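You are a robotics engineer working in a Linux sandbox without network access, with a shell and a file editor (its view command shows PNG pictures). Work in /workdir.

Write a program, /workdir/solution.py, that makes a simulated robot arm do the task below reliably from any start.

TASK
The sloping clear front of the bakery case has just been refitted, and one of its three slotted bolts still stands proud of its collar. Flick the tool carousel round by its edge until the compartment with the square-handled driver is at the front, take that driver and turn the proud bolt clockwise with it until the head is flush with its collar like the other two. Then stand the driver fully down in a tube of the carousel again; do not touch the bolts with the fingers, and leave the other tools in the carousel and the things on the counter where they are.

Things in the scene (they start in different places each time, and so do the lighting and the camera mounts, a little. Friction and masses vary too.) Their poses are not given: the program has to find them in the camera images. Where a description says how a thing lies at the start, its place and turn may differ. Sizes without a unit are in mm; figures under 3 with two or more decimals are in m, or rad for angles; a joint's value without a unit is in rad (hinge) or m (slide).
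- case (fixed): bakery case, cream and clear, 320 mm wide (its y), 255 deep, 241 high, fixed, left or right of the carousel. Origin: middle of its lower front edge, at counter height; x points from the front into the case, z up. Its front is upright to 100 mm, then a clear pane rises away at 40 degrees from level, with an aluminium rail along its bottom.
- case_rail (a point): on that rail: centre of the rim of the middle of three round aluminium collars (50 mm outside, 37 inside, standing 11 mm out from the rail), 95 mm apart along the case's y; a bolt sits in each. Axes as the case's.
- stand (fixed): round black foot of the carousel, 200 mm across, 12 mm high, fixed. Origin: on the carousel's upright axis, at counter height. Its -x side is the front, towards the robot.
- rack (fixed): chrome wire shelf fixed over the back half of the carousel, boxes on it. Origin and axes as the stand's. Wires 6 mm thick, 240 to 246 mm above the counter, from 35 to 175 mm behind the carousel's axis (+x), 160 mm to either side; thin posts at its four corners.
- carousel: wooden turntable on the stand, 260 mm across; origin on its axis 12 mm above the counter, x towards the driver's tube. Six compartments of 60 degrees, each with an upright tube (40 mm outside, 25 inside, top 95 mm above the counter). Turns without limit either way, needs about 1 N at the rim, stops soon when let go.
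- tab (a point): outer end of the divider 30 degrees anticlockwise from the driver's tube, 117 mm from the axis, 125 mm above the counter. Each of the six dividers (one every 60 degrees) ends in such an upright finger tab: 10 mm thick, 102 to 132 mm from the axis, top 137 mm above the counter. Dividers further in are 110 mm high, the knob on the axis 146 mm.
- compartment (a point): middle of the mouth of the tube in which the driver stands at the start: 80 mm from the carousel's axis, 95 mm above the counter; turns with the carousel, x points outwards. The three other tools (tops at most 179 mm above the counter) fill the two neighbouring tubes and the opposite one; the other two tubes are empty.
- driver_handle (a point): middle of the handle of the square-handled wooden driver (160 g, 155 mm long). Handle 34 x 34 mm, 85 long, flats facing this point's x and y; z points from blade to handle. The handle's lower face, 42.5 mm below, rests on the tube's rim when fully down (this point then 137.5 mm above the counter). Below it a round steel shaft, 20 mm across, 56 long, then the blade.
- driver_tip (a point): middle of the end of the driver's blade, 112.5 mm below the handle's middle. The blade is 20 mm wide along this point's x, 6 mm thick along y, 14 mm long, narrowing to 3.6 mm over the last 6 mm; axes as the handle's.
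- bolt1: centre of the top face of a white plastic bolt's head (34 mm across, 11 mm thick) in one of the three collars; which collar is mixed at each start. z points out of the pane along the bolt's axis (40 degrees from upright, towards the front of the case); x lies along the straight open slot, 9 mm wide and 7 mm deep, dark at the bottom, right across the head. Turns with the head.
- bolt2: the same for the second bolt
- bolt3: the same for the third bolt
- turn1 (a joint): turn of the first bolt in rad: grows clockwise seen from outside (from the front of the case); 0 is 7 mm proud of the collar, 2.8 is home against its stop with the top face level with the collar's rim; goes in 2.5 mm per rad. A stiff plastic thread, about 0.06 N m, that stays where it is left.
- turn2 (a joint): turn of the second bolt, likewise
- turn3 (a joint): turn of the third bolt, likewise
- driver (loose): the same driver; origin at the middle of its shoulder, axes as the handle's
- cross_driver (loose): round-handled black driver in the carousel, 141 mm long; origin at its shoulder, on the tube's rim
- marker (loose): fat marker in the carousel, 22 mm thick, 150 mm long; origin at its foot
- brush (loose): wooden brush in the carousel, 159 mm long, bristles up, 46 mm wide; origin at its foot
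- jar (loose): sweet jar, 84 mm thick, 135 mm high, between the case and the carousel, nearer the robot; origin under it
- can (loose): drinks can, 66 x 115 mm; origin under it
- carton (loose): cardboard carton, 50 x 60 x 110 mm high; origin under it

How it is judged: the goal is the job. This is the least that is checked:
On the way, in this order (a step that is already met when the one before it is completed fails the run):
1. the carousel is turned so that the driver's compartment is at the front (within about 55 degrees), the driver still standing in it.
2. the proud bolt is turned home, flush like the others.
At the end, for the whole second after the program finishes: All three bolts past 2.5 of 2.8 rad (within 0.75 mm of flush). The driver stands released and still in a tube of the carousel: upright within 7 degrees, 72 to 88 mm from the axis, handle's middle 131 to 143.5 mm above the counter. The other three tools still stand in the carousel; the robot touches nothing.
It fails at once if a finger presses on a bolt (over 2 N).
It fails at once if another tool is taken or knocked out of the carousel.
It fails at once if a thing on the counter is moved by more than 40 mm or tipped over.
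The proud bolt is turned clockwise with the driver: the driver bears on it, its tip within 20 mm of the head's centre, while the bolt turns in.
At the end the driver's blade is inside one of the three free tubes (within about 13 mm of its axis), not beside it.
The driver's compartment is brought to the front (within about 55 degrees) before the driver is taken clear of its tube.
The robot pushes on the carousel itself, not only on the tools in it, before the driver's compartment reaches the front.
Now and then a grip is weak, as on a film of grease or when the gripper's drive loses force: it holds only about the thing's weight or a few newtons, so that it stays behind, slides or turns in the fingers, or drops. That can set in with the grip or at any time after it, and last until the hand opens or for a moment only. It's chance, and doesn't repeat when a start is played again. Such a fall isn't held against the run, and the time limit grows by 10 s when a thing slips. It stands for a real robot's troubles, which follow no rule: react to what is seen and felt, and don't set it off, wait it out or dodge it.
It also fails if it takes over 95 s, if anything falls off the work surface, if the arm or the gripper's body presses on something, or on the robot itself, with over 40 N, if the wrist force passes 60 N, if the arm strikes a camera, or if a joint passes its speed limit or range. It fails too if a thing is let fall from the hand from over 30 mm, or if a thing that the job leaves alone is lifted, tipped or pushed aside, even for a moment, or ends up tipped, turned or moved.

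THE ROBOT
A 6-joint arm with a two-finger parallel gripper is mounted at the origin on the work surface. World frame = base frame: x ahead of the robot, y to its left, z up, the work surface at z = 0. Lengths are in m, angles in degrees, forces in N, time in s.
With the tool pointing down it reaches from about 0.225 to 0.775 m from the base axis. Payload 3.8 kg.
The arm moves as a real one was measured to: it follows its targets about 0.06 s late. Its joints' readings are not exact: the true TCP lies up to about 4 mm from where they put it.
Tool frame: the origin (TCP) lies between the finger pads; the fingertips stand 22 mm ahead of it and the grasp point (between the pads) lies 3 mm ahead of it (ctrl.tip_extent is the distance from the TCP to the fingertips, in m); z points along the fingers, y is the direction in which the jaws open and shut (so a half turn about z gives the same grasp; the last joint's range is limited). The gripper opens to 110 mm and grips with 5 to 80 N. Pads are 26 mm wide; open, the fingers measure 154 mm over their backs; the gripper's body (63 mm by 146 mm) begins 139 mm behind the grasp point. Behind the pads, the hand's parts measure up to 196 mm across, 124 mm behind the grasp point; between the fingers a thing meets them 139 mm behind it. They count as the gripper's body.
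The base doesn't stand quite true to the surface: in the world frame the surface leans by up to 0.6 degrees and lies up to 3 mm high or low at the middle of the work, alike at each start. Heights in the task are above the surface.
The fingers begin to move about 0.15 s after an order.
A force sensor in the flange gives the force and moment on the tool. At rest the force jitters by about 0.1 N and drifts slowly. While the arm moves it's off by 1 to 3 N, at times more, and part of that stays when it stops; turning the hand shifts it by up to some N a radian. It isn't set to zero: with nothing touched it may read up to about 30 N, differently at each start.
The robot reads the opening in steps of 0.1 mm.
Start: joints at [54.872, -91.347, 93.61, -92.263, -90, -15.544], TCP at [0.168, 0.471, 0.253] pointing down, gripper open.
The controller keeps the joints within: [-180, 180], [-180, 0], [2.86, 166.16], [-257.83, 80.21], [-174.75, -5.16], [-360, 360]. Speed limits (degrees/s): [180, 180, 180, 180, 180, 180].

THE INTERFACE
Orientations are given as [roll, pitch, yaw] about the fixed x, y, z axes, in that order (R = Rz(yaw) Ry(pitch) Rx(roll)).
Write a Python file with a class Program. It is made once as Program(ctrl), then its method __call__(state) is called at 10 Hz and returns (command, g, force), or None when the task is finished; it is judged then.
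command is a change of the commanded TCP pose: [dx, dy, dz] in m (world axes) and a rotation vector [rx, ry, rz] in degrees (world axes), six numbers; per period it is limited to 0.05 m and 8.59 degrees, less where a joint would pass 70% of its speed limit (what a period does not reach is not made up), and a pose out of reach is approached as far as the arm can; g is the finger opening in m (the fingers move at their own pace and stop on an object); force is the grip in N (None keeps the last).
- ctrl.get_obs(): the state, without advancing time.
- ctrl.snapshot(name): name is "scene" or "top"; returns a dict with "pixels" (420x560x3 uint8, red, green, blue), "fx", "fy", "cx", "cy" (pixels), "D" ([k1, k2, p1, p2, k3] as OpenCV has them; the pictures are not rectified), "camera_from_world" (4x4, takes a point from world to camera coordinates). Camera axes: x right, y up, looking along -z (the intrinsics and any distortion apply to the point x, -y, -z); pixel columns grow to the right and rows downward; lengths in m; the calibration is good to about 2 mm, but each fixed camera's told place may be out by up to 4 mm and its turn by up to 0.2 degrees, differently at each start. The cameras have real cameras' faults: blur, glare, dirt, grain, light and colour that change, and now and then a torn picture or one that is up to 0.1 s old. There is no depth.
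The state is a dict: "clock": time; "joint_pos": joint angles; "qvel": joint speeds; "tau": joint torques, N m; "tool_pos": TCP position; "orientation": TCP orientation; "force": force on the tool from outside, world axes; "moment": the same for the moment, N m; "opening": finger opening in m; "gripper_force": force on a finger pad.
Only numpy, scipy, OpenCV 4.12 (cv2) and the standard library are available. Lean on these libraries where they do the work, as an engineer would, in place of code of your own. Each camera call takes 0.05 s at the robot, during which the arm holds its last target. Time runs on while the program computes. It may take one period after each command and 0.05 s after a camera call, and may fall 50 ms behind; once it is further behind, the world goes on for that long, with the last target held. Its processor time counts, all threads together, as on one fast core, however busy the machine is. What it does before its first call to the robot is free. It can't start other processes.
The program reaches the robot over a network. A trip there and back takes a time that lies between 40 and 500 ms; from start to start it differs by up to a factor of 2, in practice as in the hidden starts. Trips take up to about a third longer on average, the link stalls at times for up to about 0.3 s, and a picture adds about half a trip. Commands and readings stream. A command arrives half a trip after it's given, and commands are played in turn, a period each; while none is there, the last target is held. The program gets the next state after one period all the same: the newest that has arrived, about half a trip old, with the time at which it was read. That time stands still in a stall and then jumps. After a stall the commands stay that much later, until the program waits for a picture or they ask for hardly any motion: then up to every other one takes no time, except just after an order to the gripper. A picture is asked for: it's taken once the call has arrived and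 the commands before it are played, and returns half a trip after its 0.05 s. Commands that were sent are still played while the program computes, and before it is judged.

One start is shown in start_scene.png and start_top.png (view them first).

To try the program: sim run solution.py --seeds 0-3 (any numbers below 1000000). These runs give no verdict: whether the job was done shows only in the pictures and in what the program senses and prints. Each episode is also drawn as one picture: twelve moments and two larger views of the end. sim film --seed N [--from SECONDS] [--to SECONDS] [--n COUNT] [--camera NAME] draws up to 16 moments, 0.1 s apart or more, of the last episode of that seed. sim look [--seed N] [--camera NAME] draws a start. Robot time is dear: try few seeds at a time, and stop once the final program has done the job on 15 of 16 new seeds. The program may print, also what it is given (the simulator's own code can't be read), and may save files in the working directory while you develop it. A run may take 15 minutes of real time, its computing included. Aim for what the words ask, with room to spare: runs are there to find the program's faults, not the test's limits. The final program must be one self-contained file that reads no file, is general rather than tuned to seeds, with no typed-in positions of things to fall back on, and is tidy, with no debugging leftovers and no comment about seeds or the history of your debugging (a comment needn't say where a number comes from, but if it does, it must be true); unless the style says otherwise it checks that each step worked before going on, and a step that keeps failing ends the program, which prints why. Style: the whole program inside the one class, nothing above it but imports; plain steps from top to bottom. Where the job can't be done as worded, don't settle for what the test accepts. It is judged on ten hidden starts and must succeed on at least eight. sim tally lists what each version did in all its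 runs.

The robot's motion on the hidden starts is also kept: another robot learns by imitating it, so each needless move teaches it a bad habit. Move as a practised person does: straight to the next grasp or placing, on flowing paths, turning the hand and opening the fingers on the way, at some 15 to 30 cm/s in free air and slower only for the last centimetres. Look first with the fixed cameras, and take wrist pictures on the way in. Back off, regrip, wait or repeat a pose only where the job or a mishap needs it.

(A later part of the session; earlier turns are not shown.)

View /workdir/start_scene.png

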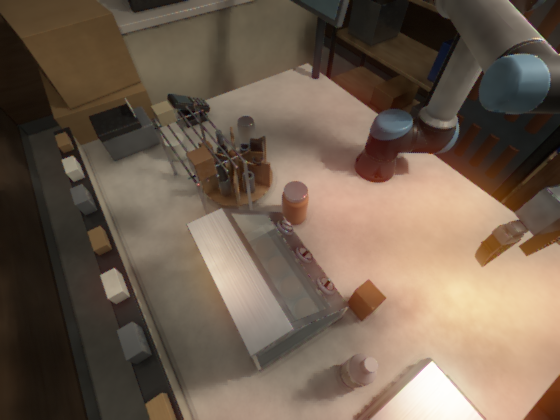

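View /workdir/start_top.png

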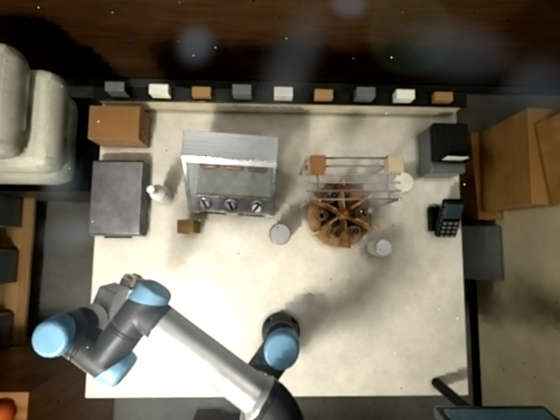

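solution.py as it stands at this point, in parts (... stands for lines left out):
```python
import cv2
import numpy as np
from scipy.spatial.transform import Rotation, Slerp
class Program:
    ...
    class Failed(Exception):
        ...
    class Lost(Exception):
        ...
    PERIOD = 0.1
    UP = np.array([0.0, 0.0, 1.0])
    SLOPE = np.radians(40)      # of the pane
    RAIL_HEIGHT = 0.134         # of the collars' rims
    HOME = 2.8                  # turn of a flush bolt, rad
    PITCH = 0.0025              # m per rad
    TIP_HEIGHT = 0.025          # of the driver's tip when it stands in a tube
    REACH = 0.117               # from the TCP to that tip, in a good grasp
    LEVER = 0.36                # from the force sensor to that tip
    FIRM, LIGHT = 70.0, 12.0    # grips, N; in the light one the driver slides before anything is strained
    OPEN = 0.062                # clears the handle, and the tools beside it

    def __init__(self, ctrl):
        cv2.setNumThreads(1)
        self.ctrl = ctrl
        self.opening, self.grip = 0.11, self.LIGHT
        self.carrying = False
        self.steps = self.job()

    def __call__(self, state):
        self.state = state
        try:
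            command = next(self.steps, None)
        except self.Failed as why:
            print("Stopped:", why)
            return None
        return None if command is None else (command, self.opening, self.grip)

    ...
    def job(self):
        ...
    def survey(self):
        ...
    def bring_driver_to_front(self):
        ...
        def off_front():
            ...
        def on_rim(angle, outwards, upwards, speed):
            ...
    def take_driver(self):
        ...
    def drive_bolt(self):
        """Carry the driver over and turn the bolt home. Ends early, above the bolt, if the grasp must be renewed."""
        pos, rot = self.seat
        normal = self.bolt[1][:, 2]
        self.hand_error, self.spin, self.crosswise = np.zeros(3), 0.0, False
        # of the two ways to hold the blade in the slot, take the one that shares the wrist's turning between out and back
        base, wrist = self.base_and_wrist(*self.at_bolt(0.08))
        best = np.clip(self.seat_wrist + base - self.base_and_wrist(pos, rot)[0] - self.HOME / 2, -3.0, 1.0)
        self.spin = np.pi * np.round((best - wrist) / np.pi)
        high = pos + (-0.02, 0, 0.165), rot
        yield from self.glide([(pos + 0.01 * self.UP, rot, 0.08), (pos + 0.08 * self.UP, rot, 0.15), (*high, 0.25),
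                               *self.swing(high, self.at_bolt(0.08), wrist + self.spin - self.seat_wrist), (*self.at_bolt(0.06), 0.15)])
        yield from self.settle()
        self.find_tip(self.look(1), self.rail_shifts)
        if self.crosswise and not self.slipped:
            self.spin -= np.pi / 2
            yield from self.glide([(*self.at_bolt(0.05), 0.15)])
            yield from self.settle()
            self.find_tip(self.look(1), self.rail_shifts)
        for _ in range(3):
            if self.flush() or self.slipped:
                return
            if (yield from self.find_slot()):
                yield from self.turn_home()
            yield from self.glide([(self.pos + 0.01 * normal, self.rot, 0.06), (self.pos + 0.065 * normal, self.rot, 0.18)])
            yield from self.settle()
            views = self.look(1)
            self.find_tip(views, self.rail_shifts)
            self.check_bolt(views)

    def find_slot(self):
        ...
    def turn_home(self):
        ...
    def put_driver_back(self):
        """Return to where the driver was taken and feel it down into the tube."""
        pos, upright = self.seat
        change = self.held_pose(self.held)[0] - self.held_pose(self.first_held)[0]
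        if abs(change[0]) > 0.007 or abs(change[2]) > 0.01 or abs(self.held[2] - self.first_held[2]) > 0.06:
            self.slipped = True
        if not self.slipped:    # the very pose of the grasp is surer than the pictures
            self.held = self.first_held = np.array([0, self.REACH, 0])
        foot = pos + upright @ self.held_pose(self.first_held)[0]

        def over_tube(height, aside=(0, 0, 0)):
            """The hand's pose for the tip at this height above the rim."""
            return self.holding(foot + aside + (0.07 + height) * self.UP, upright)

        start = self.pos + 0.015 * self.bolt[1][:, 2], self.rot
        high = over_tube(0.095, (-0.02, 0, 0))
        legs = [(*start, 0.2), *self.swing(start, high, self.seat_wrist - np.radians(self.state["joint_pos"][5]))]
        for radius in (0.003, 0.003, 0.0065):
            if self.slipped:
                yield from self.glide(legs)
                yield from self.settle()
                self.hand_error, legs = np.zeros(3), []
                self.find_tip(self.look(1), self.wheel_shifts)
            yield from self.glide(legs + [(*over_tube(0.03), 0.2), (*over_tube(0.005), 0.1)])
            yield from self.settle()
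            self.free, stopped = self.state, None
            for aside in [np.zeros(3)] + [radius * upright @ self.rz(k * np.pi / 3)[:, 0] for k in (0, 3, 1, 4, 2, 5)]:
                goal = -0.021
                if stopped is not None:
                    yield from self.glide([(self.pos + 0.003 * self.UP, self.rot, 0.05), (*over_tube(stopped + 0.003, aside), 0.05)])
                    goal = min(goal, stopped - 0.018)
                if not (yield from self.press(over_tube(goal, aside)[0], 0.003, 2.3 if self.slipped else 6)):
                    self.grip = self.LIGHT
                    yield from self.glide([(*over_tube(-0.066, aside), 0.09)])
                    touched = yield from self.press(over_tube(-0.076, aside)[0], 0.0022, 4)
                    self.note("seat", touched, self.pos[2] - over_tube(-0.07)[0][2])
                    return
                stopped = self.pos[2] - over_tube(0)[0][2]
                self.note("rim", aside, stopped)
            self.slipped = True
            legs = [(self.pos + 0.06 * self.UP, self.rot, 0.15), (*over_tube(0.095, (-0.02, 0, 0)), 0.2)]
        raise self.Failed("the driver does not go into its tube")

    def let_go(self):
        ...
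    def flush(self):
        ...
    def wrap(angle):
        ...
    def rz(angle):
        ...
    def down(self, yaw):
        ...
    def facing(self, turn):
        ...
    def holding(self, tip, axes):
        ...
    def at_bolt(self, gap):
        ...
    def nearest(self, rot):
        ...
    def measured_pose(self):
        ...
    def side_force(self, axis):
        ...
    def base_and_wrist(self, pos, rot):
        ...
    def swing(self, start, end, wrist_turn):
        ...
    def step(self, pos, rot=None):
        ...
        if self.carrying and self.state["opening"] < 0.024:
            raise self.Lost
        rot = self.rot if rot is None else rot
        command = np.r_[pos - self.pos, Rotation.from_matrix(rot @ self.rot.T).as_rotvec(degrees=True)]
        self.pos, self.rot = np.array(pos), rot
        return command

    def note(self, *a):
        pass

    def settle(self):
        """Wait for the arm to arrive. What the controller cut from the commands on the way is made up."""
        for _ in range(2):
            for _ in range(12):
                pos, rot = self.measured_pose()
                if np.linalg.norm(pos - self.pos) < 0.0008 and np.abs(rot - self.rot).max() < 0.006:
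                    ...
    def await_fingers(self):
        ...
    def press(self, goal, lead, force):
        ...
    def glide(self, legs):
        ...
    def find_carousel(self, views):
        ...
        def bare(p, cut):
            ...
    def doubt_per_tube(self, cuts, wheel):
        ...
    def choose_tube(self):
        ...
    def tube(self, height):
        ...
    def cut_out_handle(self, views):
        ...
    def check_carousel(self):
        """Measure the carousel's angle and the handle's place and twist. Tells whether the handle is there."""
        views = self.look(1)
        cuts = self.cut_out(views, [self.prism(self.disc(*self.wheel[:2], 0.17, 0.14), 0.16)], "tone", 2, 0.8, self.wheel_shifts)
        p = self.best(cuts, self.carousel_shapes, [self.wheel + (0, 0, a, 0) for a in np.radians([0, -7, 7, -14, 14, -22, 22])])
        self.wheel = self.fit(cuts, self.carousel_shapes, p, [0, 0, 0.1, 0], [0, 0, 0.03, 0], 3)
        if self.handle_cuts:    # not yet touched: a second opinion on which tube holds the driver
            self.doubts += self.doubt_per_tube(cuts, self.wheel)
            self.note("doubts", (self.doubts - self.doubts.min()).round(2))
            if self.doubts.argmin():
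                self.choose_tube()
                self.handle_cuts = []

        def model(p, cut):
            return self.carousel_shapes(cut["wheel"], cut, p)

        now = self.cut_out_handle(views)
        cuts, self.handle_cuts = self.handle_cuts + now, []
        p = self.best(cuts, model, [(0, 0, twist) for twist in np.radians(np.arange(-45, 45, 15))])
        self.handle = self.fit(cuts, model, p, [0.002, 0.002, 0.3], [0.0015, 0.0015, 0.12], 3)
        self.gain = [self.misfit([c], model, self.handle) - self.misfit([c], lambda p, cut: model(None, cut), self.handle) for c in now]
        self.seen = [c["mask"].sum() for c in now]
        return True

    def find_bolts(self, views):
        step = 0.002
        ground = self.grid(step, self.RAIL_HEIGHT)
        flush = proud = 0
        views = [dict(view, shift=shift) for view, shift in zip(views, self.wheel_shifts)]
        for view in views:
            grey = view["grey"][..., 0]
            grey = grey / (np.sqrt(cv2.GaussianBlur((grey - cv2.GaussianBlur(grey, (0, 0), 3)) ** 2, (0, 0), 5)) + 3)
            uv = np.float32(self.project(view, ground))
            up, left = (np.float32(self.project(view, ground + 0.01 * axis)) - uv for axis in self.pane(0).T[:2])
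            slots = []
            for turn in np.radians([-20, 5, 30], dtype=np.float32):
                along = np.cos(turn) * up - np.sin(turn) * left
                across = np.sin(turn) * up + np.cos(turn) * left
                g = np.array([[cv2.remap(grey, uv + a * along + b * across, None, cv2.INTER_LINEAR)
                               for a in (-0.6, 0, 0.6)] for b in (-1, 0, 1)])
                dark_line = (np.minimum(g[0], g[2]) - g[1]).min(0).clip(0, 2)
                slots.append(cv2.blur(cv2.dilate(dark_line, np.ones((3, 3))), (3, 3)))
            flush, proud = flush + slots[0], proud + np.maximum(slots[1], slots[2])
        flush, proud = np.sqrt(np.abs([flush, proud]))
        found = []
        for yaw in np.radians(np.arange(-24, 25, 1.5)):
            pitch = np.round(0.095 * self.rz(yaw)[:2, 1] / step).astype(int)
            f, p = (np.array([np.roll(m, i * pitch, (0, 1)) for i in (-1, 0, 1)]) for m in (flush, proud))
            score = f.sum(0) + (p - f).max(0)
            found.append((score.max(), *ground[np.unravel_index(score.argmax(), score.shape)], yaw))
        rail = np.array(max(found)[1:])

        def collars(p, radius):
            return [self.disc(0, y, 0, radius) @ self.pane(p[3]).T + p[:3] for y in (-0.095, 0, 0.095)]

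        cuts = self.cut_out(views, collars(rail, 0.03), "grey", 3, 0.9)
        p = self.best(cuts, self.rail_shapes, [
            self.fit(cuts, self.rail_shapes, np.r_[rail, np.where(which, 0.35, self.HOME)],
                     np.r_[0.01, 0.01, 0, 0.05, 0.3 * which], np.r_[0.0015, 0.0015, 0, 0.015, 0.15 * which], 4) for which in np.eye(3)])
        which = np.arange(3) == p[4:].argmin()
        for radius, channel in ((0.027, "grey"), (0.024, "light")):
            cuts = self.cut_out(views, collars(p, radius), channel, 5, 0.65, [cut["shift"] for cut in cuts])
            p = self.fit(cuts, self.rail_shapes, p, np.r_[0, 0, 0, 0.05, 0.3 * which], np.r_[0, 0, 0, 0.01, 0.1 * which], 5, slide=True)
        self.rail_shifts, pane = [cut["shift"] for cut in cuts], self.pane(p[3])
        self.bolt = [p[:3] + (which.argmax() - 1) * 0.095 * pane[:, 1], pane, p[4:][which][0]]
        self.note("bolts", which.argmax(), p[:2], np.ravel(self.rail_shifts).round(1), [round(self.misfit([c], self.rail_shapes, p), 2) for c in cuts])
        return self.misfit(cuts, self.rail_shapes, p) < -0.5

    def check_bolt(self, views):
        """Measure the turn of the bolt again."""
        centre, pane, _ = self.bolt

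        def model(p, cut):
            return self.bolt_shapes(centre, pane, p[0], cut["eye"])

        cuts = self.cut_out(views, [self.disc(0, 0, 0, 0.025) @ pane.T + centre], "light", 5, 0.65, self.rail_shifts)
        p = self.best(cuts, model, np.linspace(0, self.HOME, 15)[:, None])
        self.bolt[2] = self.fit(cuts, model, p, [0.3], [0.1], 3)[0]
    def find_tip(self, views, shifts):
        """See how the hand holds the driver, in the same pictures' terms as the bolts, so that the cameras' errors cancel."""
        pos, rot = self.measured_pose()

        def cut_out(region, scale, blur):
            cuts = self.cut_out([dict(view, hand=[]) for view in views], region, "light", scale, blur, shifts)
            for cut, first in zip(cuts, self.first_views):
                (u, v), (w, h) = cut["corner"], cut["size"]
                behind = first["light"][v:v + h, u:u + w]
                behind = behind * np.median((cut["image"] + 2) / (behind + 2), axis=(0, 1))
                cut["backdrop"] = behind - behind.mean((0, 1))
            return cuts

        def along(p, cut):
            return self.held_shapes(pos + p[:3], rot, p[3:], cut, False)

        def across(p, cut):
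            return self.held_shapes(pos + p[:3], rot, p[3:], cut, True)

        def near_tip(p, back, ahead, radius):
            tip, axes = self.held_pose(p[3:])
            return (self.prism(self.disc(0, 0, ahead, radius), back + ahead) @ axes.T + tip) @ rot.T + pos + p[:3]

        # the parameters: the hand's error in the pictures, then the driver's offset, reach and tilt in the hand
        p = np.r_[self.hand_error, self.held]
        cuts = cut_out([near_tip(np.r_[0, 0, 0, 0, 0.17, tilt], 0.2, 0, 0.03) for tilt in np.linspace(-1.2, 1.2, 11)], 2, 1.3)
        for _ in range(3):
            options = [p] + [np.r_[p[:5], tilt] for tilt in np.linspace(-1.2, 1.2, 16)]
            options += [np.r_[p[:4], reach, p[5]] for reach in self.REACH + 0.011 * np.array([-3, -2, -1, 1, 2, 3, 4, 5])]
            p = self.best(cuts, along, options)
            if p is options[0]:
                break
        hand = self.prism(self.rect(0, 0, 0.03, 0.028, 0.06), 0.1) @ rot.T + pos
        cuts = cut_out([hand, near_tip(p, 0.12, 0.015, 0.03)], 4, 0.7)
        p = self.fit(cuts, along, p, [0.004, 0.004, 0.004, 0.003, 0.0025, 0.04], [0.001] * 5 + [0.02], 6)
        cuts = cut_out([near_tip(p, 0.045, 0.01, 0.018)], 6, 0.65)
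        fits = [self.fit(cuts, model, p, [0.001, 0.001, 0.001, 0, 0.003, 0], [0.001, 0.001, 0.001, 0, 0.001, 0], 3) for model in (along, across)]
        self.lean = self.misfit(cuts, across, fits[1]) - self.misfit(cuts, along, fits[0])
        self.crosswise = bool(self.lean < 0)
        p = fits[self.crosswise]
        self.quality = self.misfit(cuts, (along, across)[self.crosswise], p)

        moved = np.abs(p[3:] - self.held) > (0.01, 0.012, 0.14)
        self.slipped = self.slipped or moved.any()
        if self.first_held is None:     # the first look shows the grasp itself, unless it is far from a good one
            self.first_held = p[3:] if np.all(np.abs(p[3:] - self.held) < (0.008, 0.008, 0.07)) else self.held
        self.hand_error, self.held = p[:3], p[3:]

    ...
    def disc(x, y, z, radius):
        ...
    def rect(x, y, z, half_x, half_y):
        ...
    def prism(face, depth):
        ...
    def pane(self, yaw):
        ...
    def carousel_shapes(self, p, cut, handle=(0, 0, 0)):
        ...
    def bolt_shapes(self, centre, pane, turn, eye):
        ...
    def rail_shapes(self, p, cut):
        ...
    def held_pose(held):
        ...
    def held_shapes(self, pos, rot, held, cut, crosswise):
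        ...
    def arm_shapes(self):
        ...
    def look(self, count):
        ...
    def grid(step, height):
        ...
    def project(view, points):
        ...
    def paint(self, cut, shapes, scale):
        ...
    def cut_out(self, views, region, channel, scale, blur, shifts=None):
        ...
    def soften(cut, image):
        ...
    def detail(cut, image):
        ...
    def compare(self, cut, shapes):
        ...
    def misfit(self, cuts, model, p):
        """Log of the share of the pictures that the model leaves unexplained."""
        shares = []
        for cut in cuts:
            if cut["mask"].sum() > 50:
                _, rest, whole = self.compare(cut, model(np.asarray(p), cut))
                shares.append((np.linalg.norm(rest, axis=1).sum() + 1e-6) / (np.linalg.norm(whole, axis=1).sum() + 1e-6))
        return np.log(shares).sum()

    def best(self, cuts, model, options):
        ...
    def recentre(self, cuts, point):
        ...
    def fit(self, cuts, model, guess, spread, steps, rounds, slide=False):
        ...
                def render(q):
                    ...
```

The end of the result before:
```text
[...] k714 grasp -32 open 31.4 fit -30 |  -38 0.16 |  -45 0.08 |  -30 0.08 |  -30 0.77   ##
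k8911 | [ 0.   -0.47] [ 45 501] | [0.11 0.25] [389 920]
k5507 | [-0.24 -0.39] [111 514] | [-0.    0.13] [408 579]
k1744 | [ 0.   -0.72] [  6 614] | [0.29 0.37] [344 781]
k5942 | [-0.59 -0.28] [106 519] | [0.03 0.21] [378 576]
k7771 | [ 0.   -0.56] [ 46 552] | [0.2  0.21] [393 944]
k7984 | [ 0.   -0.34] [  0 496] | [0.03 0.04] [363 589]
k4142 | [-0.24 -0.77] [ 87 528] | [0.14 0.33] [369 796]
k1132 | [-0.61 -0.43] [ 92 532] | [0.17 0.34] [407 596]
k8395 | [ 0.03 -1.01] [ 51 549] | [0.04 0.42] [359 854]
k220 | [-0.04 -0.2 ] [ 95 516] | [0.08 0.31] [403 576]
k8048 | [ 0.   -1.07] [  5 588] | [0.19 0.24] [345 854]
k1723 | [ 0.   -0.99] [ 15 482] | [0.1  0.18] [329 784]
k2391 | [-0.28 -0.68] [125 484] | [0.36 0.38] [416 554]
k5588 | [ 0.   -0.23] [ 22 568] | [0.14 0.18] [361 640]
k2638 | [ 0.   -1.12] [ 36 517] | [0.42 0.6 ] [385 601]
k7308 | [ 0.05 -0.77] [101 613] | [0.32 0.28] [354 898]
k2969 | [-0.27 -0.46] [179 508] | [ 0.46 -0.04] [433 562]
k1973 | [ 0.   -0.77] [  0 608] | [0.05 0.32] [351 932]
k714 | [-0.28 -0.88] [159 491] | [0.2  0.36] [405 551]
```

```bash
cd /workdir; python3 - <<'E'
import re
s=open('solution.py').read()
def rep(a,b,n=1):
    global s
    assert s.count(a)>=1,a
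    s=s.replace(a,b)
def between(a,b,new):
    global s
    i=s.index(a); j=s.index(b,i); s=s[:i]+new+s[j:]
rep('''    def note(self, *a):
        pass

''','')
s=re.sub(r' *self\.note\(.*\n','',s)
rep('''                    touched = yield from self.press(over_tube(-0.076, aside)[0], 0.0022, 4)
''','''                    yield from self.press(over_tube(-0.076, aside)[0], 0.0022, 2.5)
''')
between('''        self.gain = [''','''    def find_bolts''','''        return self.misfit(now, model, self.handle) < self.misfit(now, model, None) - 0.1

''')
rep('model(np.asarray(p), cut)','model(p, cut)')
rep('''        self.lean = self.misfit(cuts, across, fits[1]) - self.misfit(cuts, along, fits[0])
        self.crosswise = bool(self.lean < 0)
        p = fits[self.crosswise]
        self.quality = self.misfit(cuts, (along, across)[self.crosswise], p)
''','''        self.crosswise = self.misfit(cuts, across, fits[1]) < self.misfit(cuts, along, fits[0])
        p = fits[1] if self.crosswise else fits[0]
''')
rep('''cameras' errors cancel."""
        pos, rot = self.measured_pose()''','''cameras' errors cancel."""
        pos, rot = self.pos, self.rot''')
rep('self.first_held[2]) > 0.06','self.first_held[2]) > 0.08')
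rep('high = pos + (-0.02, 0, 0.165), rot','high = pos + (-0.035, 0, 0.172), rot')
rep('over_tube(0.095, (-0.02, 0, 0))','over_tube(0.1, (-0.03, 0, 0))')
rep('''        self.carrying = False
        self.steps''','''        self.squeeze, self.carrying = self.grip, False
        self.steps''')
rep('''        return None if command is None else (command, self.opening, self.grip)''','''        self.squeeze = max(self.grip, 0.65 * self.squeeze)     # a grip is eased, so that the fingers don't spring off
        return None if command is None else (command, self.opening, self.squeeze)''')
rep('FIRM, LIGHT = 70.0, 12.0','FIRM, LIGHT = 70.0, 14.0')
open('solution.py','w').write(s)
E
cat -n solution.py | sed -n 1,480p
```

```text
     1	import cv2
     2	import numpy as np
     3	from scipy.spatial.transform import Rotation, Slerp
     4	
     5	
     6	class Program:
     7	    """Turn the carousel, take the square driver, drive the proud bolt home, put the driver back."""
     8	
     9	    class Failed(Exception):
    10	        """A step cannot be made to work."""
    11	
    12	    class Lost(Exception):
    13	        """The driver has left the fingers."""
    14	
    15	    PERIOD = 0.1
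    16	    UP = np.array([0.0, 0.0, 1.0])
    17	    SLOPE = np.radians(40)      # of the pane
    18	    RAIL_HEIGHT = 0.134         # of the collars' rims
    19	    HOME = 2.8                  # turn of a flush bolt, rad
    20	    PITCH = 0.0025              # m per rad
    21	    TIP_HEIGHT = 0.025          # of the driver's tip when it stands in a tube
    22	    REACH = 0.117               # from the TCP to that tip, in a good grasp
    23	    LEVER = 0.36                # from the force sensor to that tip
    24	    FIRM, LIGHT = 70.0, 14.0    # grips, N; in the light one the driver slides before anything is strained
    25	    OPEN = 0.062                # clears the handle, and the tools beside it
    26	
    27	    def __init__(self, ctrl):
    28	        cv2.setNumThreads(1)
    29	        self.ctrl = ctrl
    30	        self.opening, self.grip = 0.11, self.LIGHT
    31	        self.squeeze, self.carrying = self.grip, False
    32	        self.steps = self.job()
    33	
    34	    def __call__(self, state):
    35	        self.state = state
    36	        try:
    37	            command = next(self.steps, None)
    38	        except self.Failed as why:
    39	            print("Stopped:", why)
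    40	            return None
    41	        self.squeeze = max(self.grip, 0.65 * self.squeeze)     # a grip is eased, so that the fingers don't spring off
    42	        return None if command is None else (command, self.opening, self.squeeze)
    43	
    44	    # ------------------------------------------------------------------ the job
    45	
    46	    def job(self):
    47	        self.pos, self.rot = self.measured_pose()
    48	        self.survey()
    49	        yield from self.bring_driver_to_front()
    50	        for _ in range(4):
    51	            try:
    52	                yield from self.take_driver()
    53	                yield from self.drive_bolt()
    54	                yield from self.put_driver_back()
    55	            except self.Lost:
    56	                print("The driver slipped out of the fingers.")
    57	            yield from self.let_go()
    58	            if not self.check_carousel():
    59	                raise self.Failed("the driver does not stand in its tube")
    60	            if self.flush():
    61	                print("Done: the bolt is flush and the driver stands in its tube.")
    62	                return
    63	        raise self.Failed("the bolt is still proud after four grasps of the driver")
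    64	
    65	    def survey(self):
    66	        """Find the carousel and the proud bolt."""
    67	        for _ in range(3):
    68	            self.first_views = self.look(2)
    69	            if self.find_carousel(self.first_views) and self.find_bolts(self.first_views):
    70	                return
    71	        raise self.Failed("the carousel or the bolts cannot be made out")
    72	
    73	    def bring_driver_to_front(self):
    74	        """Push a tab round the front with the shut fingers. Angles count from the front, the way it turns."""
    75	        limit = np.radians(78)                          # further round, the hand would meet the rack
    76	        lead, contact = np.radians(14), np.radians(9)   # from fingers to tab, coming down and pushing
    77	        radius, low = 0.126, 0.137
    78	
    79	        def off_front():
    80	            return self.wrap(self.wheel[2] - self.wheel[3] - np.pi)
    81	
    82	        def on_rim(angle, outwards, upwards, speed):
    83	            a = self.wheel[3] + np.pi + way * angle
    84	            return np.array([*self.wheel[:2], low + upwards]) + self.rz(a)[:, 0] * (radius + outwards), self.down(a), speed
    85	
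    86	        self.opening = 0.0
    87	        for sweep in range(4):
    88	            way, need = -np.sign(off_front()), abs(off_front())
    89	            tabs = (np.pi / 6 - need) % (np.pi / 3) + np.pi / 3 * np.arange(-2, 1)
    90	            tabs = tabs[tabs - lead >= -limit]
    91	            tab = max([tabs[0], *tabs[tabs + need - contact <= limit]]) if sweep else tabs[0]
    92	            start, end = tab - lead, min(tab + need - contact, limit)
    93	            if sweep:
    94	                here = way * self.wrap(np.arctan2(*(self.wheel[:2] - self.pos[:2])[::-1]) - self.wheel[3])
    95	                legs = [on_rim(here - 0.04, 0.004, 0.025, 0.15)]
    96	                legs += [on_rim(a, 0.01, 0.045, 0.25) for a in np.linspace(here - 0.08, start, 8)]
    97	            else:
    98	                legs = [on_rim(start, 0.02, 0.088, 0.28), on_rim(start, 0, 0.04, 0.2)]
    99	            legs += [on_rim(start, 0, 0, 0.12), on_rim(tab - contact, 0, 0, 0.06)]
   100	            legs += [on_rim(a, 0, 0, 0.17) for a in np.linspace(tab - contact, end - 0.08, 16)[1:]]
   101	            yield from self.glide(legs + [on_rim(end, 0, 0, 0.05)])
   102	            self.wheel[2] += way * (end + contact - tab)
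   103	            if abs(off_front()) < np.radians(20):
   104	                yield from self.settle()
   105	                self.check_carousel()
   106	                if abs(off_front()) < np.radians(28):
   107	                    return
   108	        raise self.Failed("the carousel does not come round")
   109	
   110	    def take_driver(self):
   111	        """Close on the pair of the handle's flats that face the most nearly outwards and inwards."""
   112	        axes, twist = self.rz(self.wheel[2]), self.wrap(4 * self.handle[2]) / 4
   113	        grasp = self.tube(self.TIP_HEIGHT + self.REACH) + axes @ (*self.handle[:2], 0)
   114	        rot = self.nearest(self.down(self.wheel[2] + twist + np.pi / 2))
   115	        legs = []
   116	        if self.pos[2] < 0.19:
   117	            legs = [(self.pos * (1, 1, 0) + axes @ (0.008, 0, 0.19), self.rot, 0.2),
   118	                    (self.pos * (1, 1, 0) + axes @ (0.03, 0, 0.225), self.rot, 0.25, self.OPEN)]
   119	        yield from self.glide(legs + [(grasp + 0.085 * self.UP, rot, 0.25), (grasp + 0.02 * self.UP, rot, 0.15), (grasp, rot, 0.1)])
   120	        for _ in range(3):
   121	            yield self.step(self.pos)
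   122	            self.opening, self.grip, self.free = 0.0, self.FIRM, self.state
   123	            yield from self.await_fingers()
   124	            self.carrying = True
   125	            if 0.024 < self.state["opening"] < 0.0303:
   126	                raise self.Failed("the thing in the fingers is not the square handle")
   127	            if self.state["opening"] < 0.0355:
   128	                self.held, self.first_held, self.slipped = np.array([0, self.REACH, 0]), None, False
   129	                side = self.side_force(self.UP)     # from the wall of the tube: give way to it
   130	                self.seat = self.pos + side * 0.0005 / max(1, np.linalg.norm(side) / 4), self.rot
   131	                self.seat_wrist = np.radians(self.state["joint_pos"][5])
   132	                return
   133	            # caught across its corners: let go and turn the jaws by an eighth
   134	            self.opening, self.carrying = self.OPEN, False
   135	            yield from self.await_fingers()
   136	            eighth = -np.copysign(np.pi / 4, twist)
   137	            twist += eighth
   138	            yield from self.glide([(self.pos, self.rz(eighth) @ self.rot, 0.1)])
   139	        raise self.Failed("the fingers do not get the handle by its flats")
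   140	
   141	    def drive_bolt(self):
   142	        """Carry the driver over and turn the bolt home. Ends early, above the bolt, if the grasp must be renewed."""
   143	        pos, rot = self.seat
   144	        normal = self.bolt[1][:, 2]
   145	        self.hand_error, self.spin, self.crosswise = np.zeros(3), 0.0, False
   146	        # of the two ways to hold the blade in the slot, take the one that shares the wrist's turning between out and back
   147	        base, wrist = self.base_and_wrist(*self.at_bolt(0.08))
   148	        best = np.clip(self.seat_wrist + base - self.base_and_wrist(pos, rot)[0] - self.HOME / 2, -3.0, 1.0)
   149	        self.spin = np.pi * np.round((best - wrist) / np.pi)
   150	        high = pos + (-0.035, 0, 0.172), rot
   151	        yield from self.glide([(pos + 0.01 * self.UP, rot, 0.08), (pos + 0.08 * self.UP, rot, 0.15), (*high, 0.25),
   152	                               *self.swing(high, self.at_bolt(0.08), wrist + self.spin - self.seat_wrist), (*self.at_bolt(0.06), 0.15)])
   153	        yield from self.settle()
   154	        self.find_tip(self.look(1), self.rail_shifts)
   155	        if self.crosswise and not self.slipped:
   156	            self.spin -= np.pi / 2
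   157	            yield from self.glide([(*self.at_bolt(0.05), 0.15)])
   158	            yield from self.settle()
   159	            self.find_tip(self.look(1), self.rail_shifts)
   160	        for _ in range(3):
   161	            if self.flush() or self.slipped:
   162	                return
   163	            if (yield from self.find_slot()):
   164	                yield from self.turn_home()
   165	            yield from self.glide([(self.pos + 0.01 * normal, self.rot, 0.06), (self.pos + 0.065 * normal, self.rot, 0.18)])
   166	            yield from self.settle()
   167	            views = self.look(1)
   168	            self.find_tip(views, self.rail_shifts)
   169	            self.check_bolt(views)
   170	
   171	    def find_slot(self):
   172	        """Feel the blade down to the floor of the slot; if it lands on the head, try to either side."""
   173	        normal, across = self.bolt[1][:, 2], self.facing(self.bolt[2])[:, 0]
   174	        head, rot = self.at_bolt(0)
   175	        yield from self.glide([(head + 0.016 * normal, rot, 0.15), (head + 0.005 * normal, rot, 0.06)])
   176	        yield from self.settle()
   177	        self.free = self.state
   178	        top = None
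   179	        for aside in (0, 0.0035, -0.0035, 0.007, -0.007):
   180	            if aside:
   181	                yield from self.glide([(self.pos + 0.0015 * normal, rot, 0.04), (head + aside * across + (0.0015 - top) * normal, rot, 0.04)])
   182	                yield self.step(self.pos)
   183	                wall = self.side_force(normal) @ across
   184	                if abs(wall) > 2.5:     # it was in the slot after all
   185	                    yield from self.glide([(self.pos + np.sign(wall) * 0.002 * across + wall * 0.0002 * across - 0.0015 * normal, rot, 0.04)])
   186	                    return True
   187	            touched = yield from self.press(head + aside * across - 0.013 * normal, 0.0018, 6)
   188	            depth = (head - self.pos) @ normal
   189	            if not touched:             # the driver gives way in the fingers
   190	                self.slipped = True
   191	                return False
   192	            if depth > 0.003 + (top or 0):
   193	                return True
   194	            top = depth if top is None else top
   195	        return False
   196	
   197	    def turn_home(self):
   198	        """Turn clockwise, following the thread and giving way to side forces, until the stop is felt."""
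   199	        normal, turn = self.bolt[1][:, 2], self.bolt[2]
   200	        tip = self.pos + self.rot @ self.held_pose(self.held)[0] + 0.0007 * normal
   201	        torques, speed, clock = [], 0.0, None
   202	        while turn < self.HOME + 0.55:
   203	            side = self.side_force(normal)
   204	            load = np.linalg.norm(side) + 1e-6
   205	            push = (self.state["force"] - self.free["force"]) @ normal
   206	            if self.state["clock"] != clock:
   207	                clock = self.state["clock"]
   208	                tip = tip + side / load * np.clip(6e-5 * (load - 1.5), 0, 0.0008) + normal * 2e-5 * max(0, push - 6)
   209	                torques.append((self.state["joint_pos"][5], self.state["moment"] @ normal))
   210	            if turn > self.HOME + 0.14 and len(torques) > 8:
   211	                # the reading drifts as the wrist turns; the stop is a rise above that drift
   212	                drift = np.polyfit(*np.transpose(torques[-16:-4]), 1)
   213	                if torques[-1][1] - np.polyval(drift, torques[-1][0]) > 0.12:
   214	                    break
   215	            speed = min(speed + 0.3, np.clip(2.5 * (self.HOME + 0.2 - turn), 0.3, 1.0) / max(1, load / 8))
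   216	            turn += speed * self.PERIOD
   217	            tip = tip - normal * self.PITCH * speed * self.PERIOD
   218	            yield self.step(*self.holding(tip, self.facing(turn + self.spin)))
   219	        for ease in (0.07, 0.14):
   220	            yield self.step(*self.holding(tip, self.facing(turn - ease + self.spin)))
   221	
   222	    def put_driver_back(self):
   223	        """Return to where the driver was taken and feel it down into the tube."""
   224	        pos, upright = self.seat
   225	        change = self.held_pose(self.held)[0] - self.held_pose(self.first_held)[0]
   226	        if abs(change[0]) > 0.007 or abs(change[2]) > 0.01 or abs(self.held[2] - self.first_held[2]) > 0.08:
   227	            self.slipped = True
   228	        if not self.slipped:    # the very pose of the grasp is surer than the pictures
   229	            self.held = self.first_held = np.array([0, self.REACH, 0])
   230	        foot = pos + upright @ self.held_pose(self.first_held)[0]
   231	
   232	        def over_tube(height, aside=(0, 0, 0)):
   233	            """The hand's pose for the tip at this height above the rim."""
   234	            return self.holding(foot + aside + (0.07 + height) * self.UP, upright)
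   235	
   236	        start = self.pos + 0.015 * self.bolt[1][:, 2], self.rot
   237	        high = over_tube(0.1, (-0.03, 0, 0))
   238	        legs = [(*start, 0.2), *self.swing(start, high, self.seat_wrist - np.radians(self.state["joint_pos"][5]))]
   239	        for radius in (0.003, 0.003, 0.0065):
   240	            if self.slipped:
   241	                yield from self.glide(legs)
   242	                yield from self.settle()
   243	                self.hand_error, legs = np.zeros(3), []
   244	                self.find_tip(self.look(1), self.wheel_shifts)
   245	            yield from self.glide(legs + [(*over_tube(0.03), 0.2), (*over_tube(0.005), 0.1)])
   246	            yield from self.settle()
   247	            self.free, stopped = self.state, None
   248	            for aside in [np.zeros(3)] + [radius * upright @ self.rz(k * np.pi / 3)[:, 0] for k in (0, 3, 1, 4, 2, 5)]:
   249	                goal = -0.021
   250	                if stopped is not None:
   251	                    yield from self.glide([(self.pos + 0.003 * self.UP, self.rot, 0.05), (*over_tube(stopped + 0.003, aside), 0.05)])
   252	                    goal = min(goal, stopped - 0.018)
   253	                if not (yield from self.press(over_tube(goal, aside)[0], 0.003, 2.3 if self.slipped else 6)):
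   254	                    self.grip = self.LIGHT
   255	                    yield from self.glide([(*over_tube(-0.066, aside), 0.09)])
   256	                    yield from self.press(over_tube(-0.076, aside)[0], 0.0022, 2.5)
   257	                    return
   258	                stopped = self.pos[2] - over_tube(0)[0][2]
   259	            self.slipped = True
   260	            legs = [(self.pos + 0.06 * self.UP, self.rot, 0.15), (*over_tube(0.1, (-0.03, 0, 0)), 0.2)]
   261	        raise self.Failed("the driver does not go into its tube")
   262	
   263	    def let_go(self):
   264	        """Open, and draw the hand up clear of the handle."""
   265	        self.opening, self.carrying = self.OPEN, False
   266	        yield from self.await_fingers()
   267	        if self.pos[2] < 0.22:
   268	            yield from self.glide([(self.pos + (0.23 - self.pos[2]) * self.UP, self.rot, 0.2)])
   269	        yield from self.settle()
   270	
   271	    def flush(self):
   272	        return self.bolt[2] > self.HOME - 0.15
   273	
   274	    # ------------------------------------------------------------------ motion
   275	
   276	    @staticmethod
   277	    def wrap(angle):
   278	        return (angle + np.pi) % (2 * np.pi) - np.pi
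   279	
   280	    @staticmethod
   281	    def rz(angle):
   282	        c, s = np.cos(angle), np.sin(angle)
   283	        return np.array([[c, -s, 0], [s, c, 0], [0, 0, 1]])
   284	
   285	    def down(self, yaw):
   286	        """The hand pointing down."""
   287	        return self.rz(yaw) * (1, -1, -1)
   288	
   289	    def facing(self, turn):
   290	        """The hand pointing at the pane, its jaws along the slot of a bolt at this turn."""
   291	        return self.bolt[1] @ self.down(np.pi / 2 - turn)
   292	
   293	    def holding(self, tip, axes):
   294	        """The hand's pose that puts the driver's tip here and its axes so."""
   295	        tip_in_hand, axes_in_hand = self.held_pose(self.held)
   296	        rot = axes @ axes_in_hand.T
   297	        return tip - rot @ tip_in_hand, rot
   298	
   299	    def at_bolt(self, gap):
   300	        """The hand's pose that holds the blade in line with the slot, this far above the head."""
   301	        centre, pane, turn = self.bolt
   302	        tip = centre - self.hand_error + pane[:, 2] * (self.PITCH * (self.HOME - turn) + gap)
   303	        return self.holding(tip, self.facing(turn + self.spin))
   304	
   305	    def nearest(self, rot):
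   306	        """The same grasp or its half turn, whichever is nearer the hand."""
   307	        return rot if rot[:, 1] @ self.rot[:, 1] >= 0 else rot * (-1, -1, 1)
   308	
   309	    def measured_pose(self):
   310	        rot = Rotation.from_euler("xyz", self.state["orientation"], degrees=True)
   311	        return np.array(self.state["tool_pos"]), rot.as_matrix()
   312	
   313	    def side_force(self, axis):
   314	        """The force on the driver's tip across its axis, from the moment, which reads much steadier than the force."""
   315	        return np.cross(axis, self.state["moment"] - self.free["moment"]) / self.LEVER
   316	
   317	    def base_and_wrist(self, pos, rot):
   318	        """The angles of the first and the last joint in a pose, the last up to full turns."""
   319	        x, y, _ = pos - 0.319 * rot[:, 2]
   320	        base = np.arctan2(y, x) - np.arcsin(min(1, 0.133 / np.hypot(x, y)))
   321	        side = self.rz(base)[:, 1] @ rot
   322	        return base, np.arctan2(side[0], side[1])
   323	
   324	    def swing(self, start, end, wrist_turn):
   325	        """Two legs from start to end that turn the last joint by this much, even if that is the long way round."""
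   326	        half = self.rz((wrist_turn - self.base_and_wrist(*end)[0] + self.base_and_wrist(*start)[0]) / 2)
   327	        halfway = Rotation.from_matrix([start[1] @ half, end[1] @ half.T]).mean().as_matrix()
   328	        return [((start[0] + end[0]) / 2, halfway, 0.28), (*end, 0.28)]
   329	
   330	    def step(self, pos, rot=None):
   331	        """The command that takes the target to this pose."""
   332	        if self.carrying and self.state["opening"] < 0.024:
   333	            raise self.Lost
   334	        rot = self.rot if rot is None else rot
   335	        command = np.r_[pos - self.pos, Rotation.from_matrix(rot @ self.rot.T).as_rotvec(degrees=True)]
   336	        self.pos, self.rot = np.array(pos), rot
   337	        return command
   338	
   339	    def settle(self):
   340	        """Wait for the arm to arrive. What the controller cut from the commands on the way is made up."""
   341	        for _ in range(2):
   342	            for _ in range(12):
   343	                pos, rot = self.measured_pose()
   344	                if np.linalg.norm(pos - self.pos) < 0.0008 and np.abs(rot - self.rot).max() < 0.006:
   345	                    return
   346	                yield self.step(self.pos)
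   347	            goal, self.pos, self.rot = (self.pos, self.rot, 0.1), pos, rot
   348	            yield from self.glide([goal])
   349	        raise self.Failed("the arm does not arrive where it is sent")
   350	
   351	    def await_fingers(self):
   352	        """Wait until the fingers have moved and stopped."""
   353	        first = last = self.state["opening"]
   354	        for _ in range(10):
   355	            clock = self.state["clock"]
   356	            yield self.step(self.pos)
   357	            now = self.state["opening"]
   358	            stopped = self.state["clock"] != clock and abs(now - last) < 0.002 and abs(now - first) > 0.004
   359	            if stopped or abs(now - self.opening) < 0.012:
   360	                return
   361	            last = now
   362	
   363	    def press(self, goal, lead, force):
   364	        """Creep to the goal, or until something resists. The target stays within lead of the hand, which limits the force."""
   365	        start = self.pos
   366	        length = np.linalg.norm(goal - start)
   367	        way = (goal - start) / length
   368	        for _ in range(80):
   369	            gone = (self.state["tool_pos"] - start) @ way
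   370	            if (self.free["force"] - self.state["force"]) @ way > force:
   371	                yield self.step(start + gone * way)
   372	                return True
   373	            if gone > length - 0.0005:
   374	                return False
   375	            sent = (self.pos - start) @ way
   376	            yield self.step(start + way * min(sent + lead / 2, gone + lead, length))
   377	        return True
   378	
   379	    def glide(self, legs):
   380	        """Flow through legs of (position, rotation, speed[, opening on the way]), corners rounded."""
   381	        pieces, blend = 6, 0.3
   382	        ends, cuts = np.arange(len(legs) + 1), np.arange(len(legs) * pieces + 1) / pieces
   383	        points = np.array([np.interp(cuts, ends, axis) for axis in np.transpose([self.pos] + [leg[0] for leg in legs])]).T
   384	        turns = Slerp(ends, Rotation.from_matrix([self.rot] + [leg[1] for leg in legs]))(cuts)
   385	        joints = np.array([self.base_and_wrist(*pose) for pose in zip(points, turns.as_matrix())])
   386	        spans = np.max([np.linalg.norm(np.diff(points, axis=0), axis=1) / np.repeat([leg[2] for leg in legs], pieces),
   387	                        (turns[1:] * turns[:-1].inv()).magnitude() / np.radians(82),
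   388	                        np.abs(self.wrap(np.diff(joints, axis=0))).max(1) / np.radians(108)], axis=0)
   389	        times = np.r_[0, np.cumsum(spans + 1e-6)]
   390	        slerp = Slerp(times, turns)
   391	        for now in np.arange(1, np.ceil((times[-1] + blend) / self.PERIOD) + 1) * self.PERIOD:
   392	            for leg, start in zip(legs, times[::pieces]):
   393	                if len(leg) > 3 and now >= start:
   394	                    self.opening = leg[3]
   395	            t = np.clip(now - np.linspace(0, blend, 13), 0, times[-1])
   396	            yield self.step([np.interp(t, times, axis).mean() for axis in points.T], slerp(t).mean().as_matrix())
   397	
   398	    # ------------------------------------------------------------------ finding things
   399	
   400	    def find_carousel(self, views):
   401	        ground = self.grid(0.004, 0.05)
   402	        r = np.hypot(*np.mgrid[-45:46, -45:46]) * 0.004
   403	        inside, around = r < 0.125, (r > 0.14) & (r < 0.18)
   404	        kernel = np.float32(inside / inside.sum() - around / around.sum())
   405	        score = 0
   406	        for view in views:
   407	            warmth = cv2.remap(view["tone"], np.float32(self.project(view, ground)), None, cv2.INTER_LINEAR)[..., 1]
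   408	            score = score + cv2.filter2D(np.clip(warmth - np.median(warmth), 0, 1), -1, kernel)
   409	        x, y, _ = ground[np.unravel_index(score.argmax(), score.shape)]
   410	
   411	        def bare(p, cut):
   412	            return self.carousel_shapes(p, cut, handle=None)
   413	
   414	        cuts = self.cut_out(views, [self.prism(self.disc(x, y, 0.15, 0.15), 0.15)], "tone", 2, 1.2)
   415	        nearby = [(0, 0)] + [r * self.rz(a)[:2, 0] for r, n in ((0.012, 6), (0.024, 12)) for a in np.arange(n) * 2 * np.pi / n]
   416	        p = np.array([x, y, 0, 0])
   417	        for _ in range(3):
   418	            p = self.best(cuts, bare, [np.r_[p[:2], angle, p[3]] for angle in np.radians(np.arange(0, 60, 7.5))])
   419	            p = self.best(cuts, bare, [p + (dx, dy, 0, 0) for dx, dy in nearby])
   420	            p = self.best(cuts, bare, [np.r_[p[:3], yaw] for yaw in np.radians(np.arange(-9, 10, 3))])
   421	            p = self.fit(cuts, bare, p, [0.02, 0.02, 0.3, 0.1], [0.004, 0.004, 0.04, 0.03], 3)
   422	            fine = self.cut_out(views, [self.prism(self.disc(*p[:2], 0.17, 0.14), 0.16)], "tone", 2, 0.8)
   423	            p = self.fit(fine, bare, p, [0, 0, 0.3, 0.1], [0, 0, 0.03, 0.02], 6, slide=True)
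   424	            p[:2] += self.recentre(fine, np.r_[p[:2], 0.1])
   425	            self.doubts = self.doubt_per_tube(fine, p)
   426	            if self.doubts.min() < -0.4:
   427	                break
   428	        else:
   429	            return False
   430	        self.wheel = p
   431	        self.choose_tube()
   432	        self.wheel = self.fit(fine, self.carousel_shapes, self.wheel, [0, 0, 0.3, 0.1], [0, 0, 0.03, 0.02], 2, slide=True)
   433	        self.wheel[:2] += self.recentre(fine, np.r_[p[:2], 0.1])
   434	        self.wheel_shifts = [cut["shift"] for cut in fine]
   435	        self.handle_cuts = self.cut_out_handle(views)
   436	        return True
   437	
   438	    def doubt_per_tube(self, cuts, wheel):
   439	        """How badly the pictures fit with the driver in each of the six tubes."""
   440	        return np.array([self.misfit(cuts, self.carousel_shapes, wheel + (0, 0, k * np.pi / 3, 0)) for k in range(6)])
   441	
   442	    def choose_tube(self):
   443	        k = self.doubts.argmin()
   444	        self.wheel[2] += k * np.pi / 3
   445	        self.doubts = np.roll(self.doubts, -k)
   446	
   447	    def tube(self, height):
   448	        """A point on the axis of the driver's tube."""
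   449	        return np.array([*self.wheel[:2], height]) + 0.08 * self.rz(self.wheel[2])[:, 0]
   450	
   451	    def cut_out_handle(self, views):
   452	        region = [self.prism(self.disc(*self.tube(0.183), 0.033), 0.08)]
   453	        return [dict(cut, wheel=self.wheel.copy()) for cut in self.cut_out(views, region, "light", 4, 0.7, self.wheel_shifts)]
   454	
   455	    def check_carousel(self):
   456	        """Measure the carousel's angle and the handle's place and twist. Tells whether the handle is there."""
   457	        views = self.look(1)
   458	        cuts = self.cut_out(views, [self.prism(self.disc(*self.wheel[:2], 0.17, 0.14), 0.16)], "tone", 2, 0.8, self.wheel_shifts)
   459	        p = self.best(cuts, self.carousel_shapes, [self.wheel + (0, 0, a, 0) for a in np.radians([0, -7, 7, -14, 14, -22, 22])])
   460	        self.wheel = self.fit(cuts, self.carousel_shapes, p, [0, 0, 0.1, 0], [0, 0, 0.03, 0], 3)
   461	        if self.handle_cuts:    # not yet touched: a second opinion on which tube holds the driver
   462	            self.doubts += self.doubt_per_tube(cuts, self.wheel)
   463	            if self.doubts.argmin():
   464	                self.choose_tube()
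   465	                self.handle_cuts = []
   466	
   467	        def model(p, cut):
   468	            return self.carousel_shapes(cut["wheel"], cut, p)
   469	
   470	        now = self.cut_out_handle(views)
   471	        cuts, self.handle_cuts = self.handle_cuts + now, []
   472	        p = self.best(cuts, model, [(0, 0, twist) for twist in np.radians(np.arange(-45, 45, 15))])
   473	        self.handle = self.fit(cuts, model, p, [0.002, 0.002, 0.3], [0.0015, 0.0015, 0.12], 3)
   474	        return self.misfit(now, model, self.handle) < self.misfit(now, model, None) - 0.1
   475	
   476	    def find_bolts(self, views):
   477	        step = 0.002
   478	        ground = self.grid(step, self.RAIL_HEIGHT)
   479	        flush = proud = 0
   480	        views = [dict(view, shift=shift) for view, shift in zip(views, self.wheel_shifts)]
```

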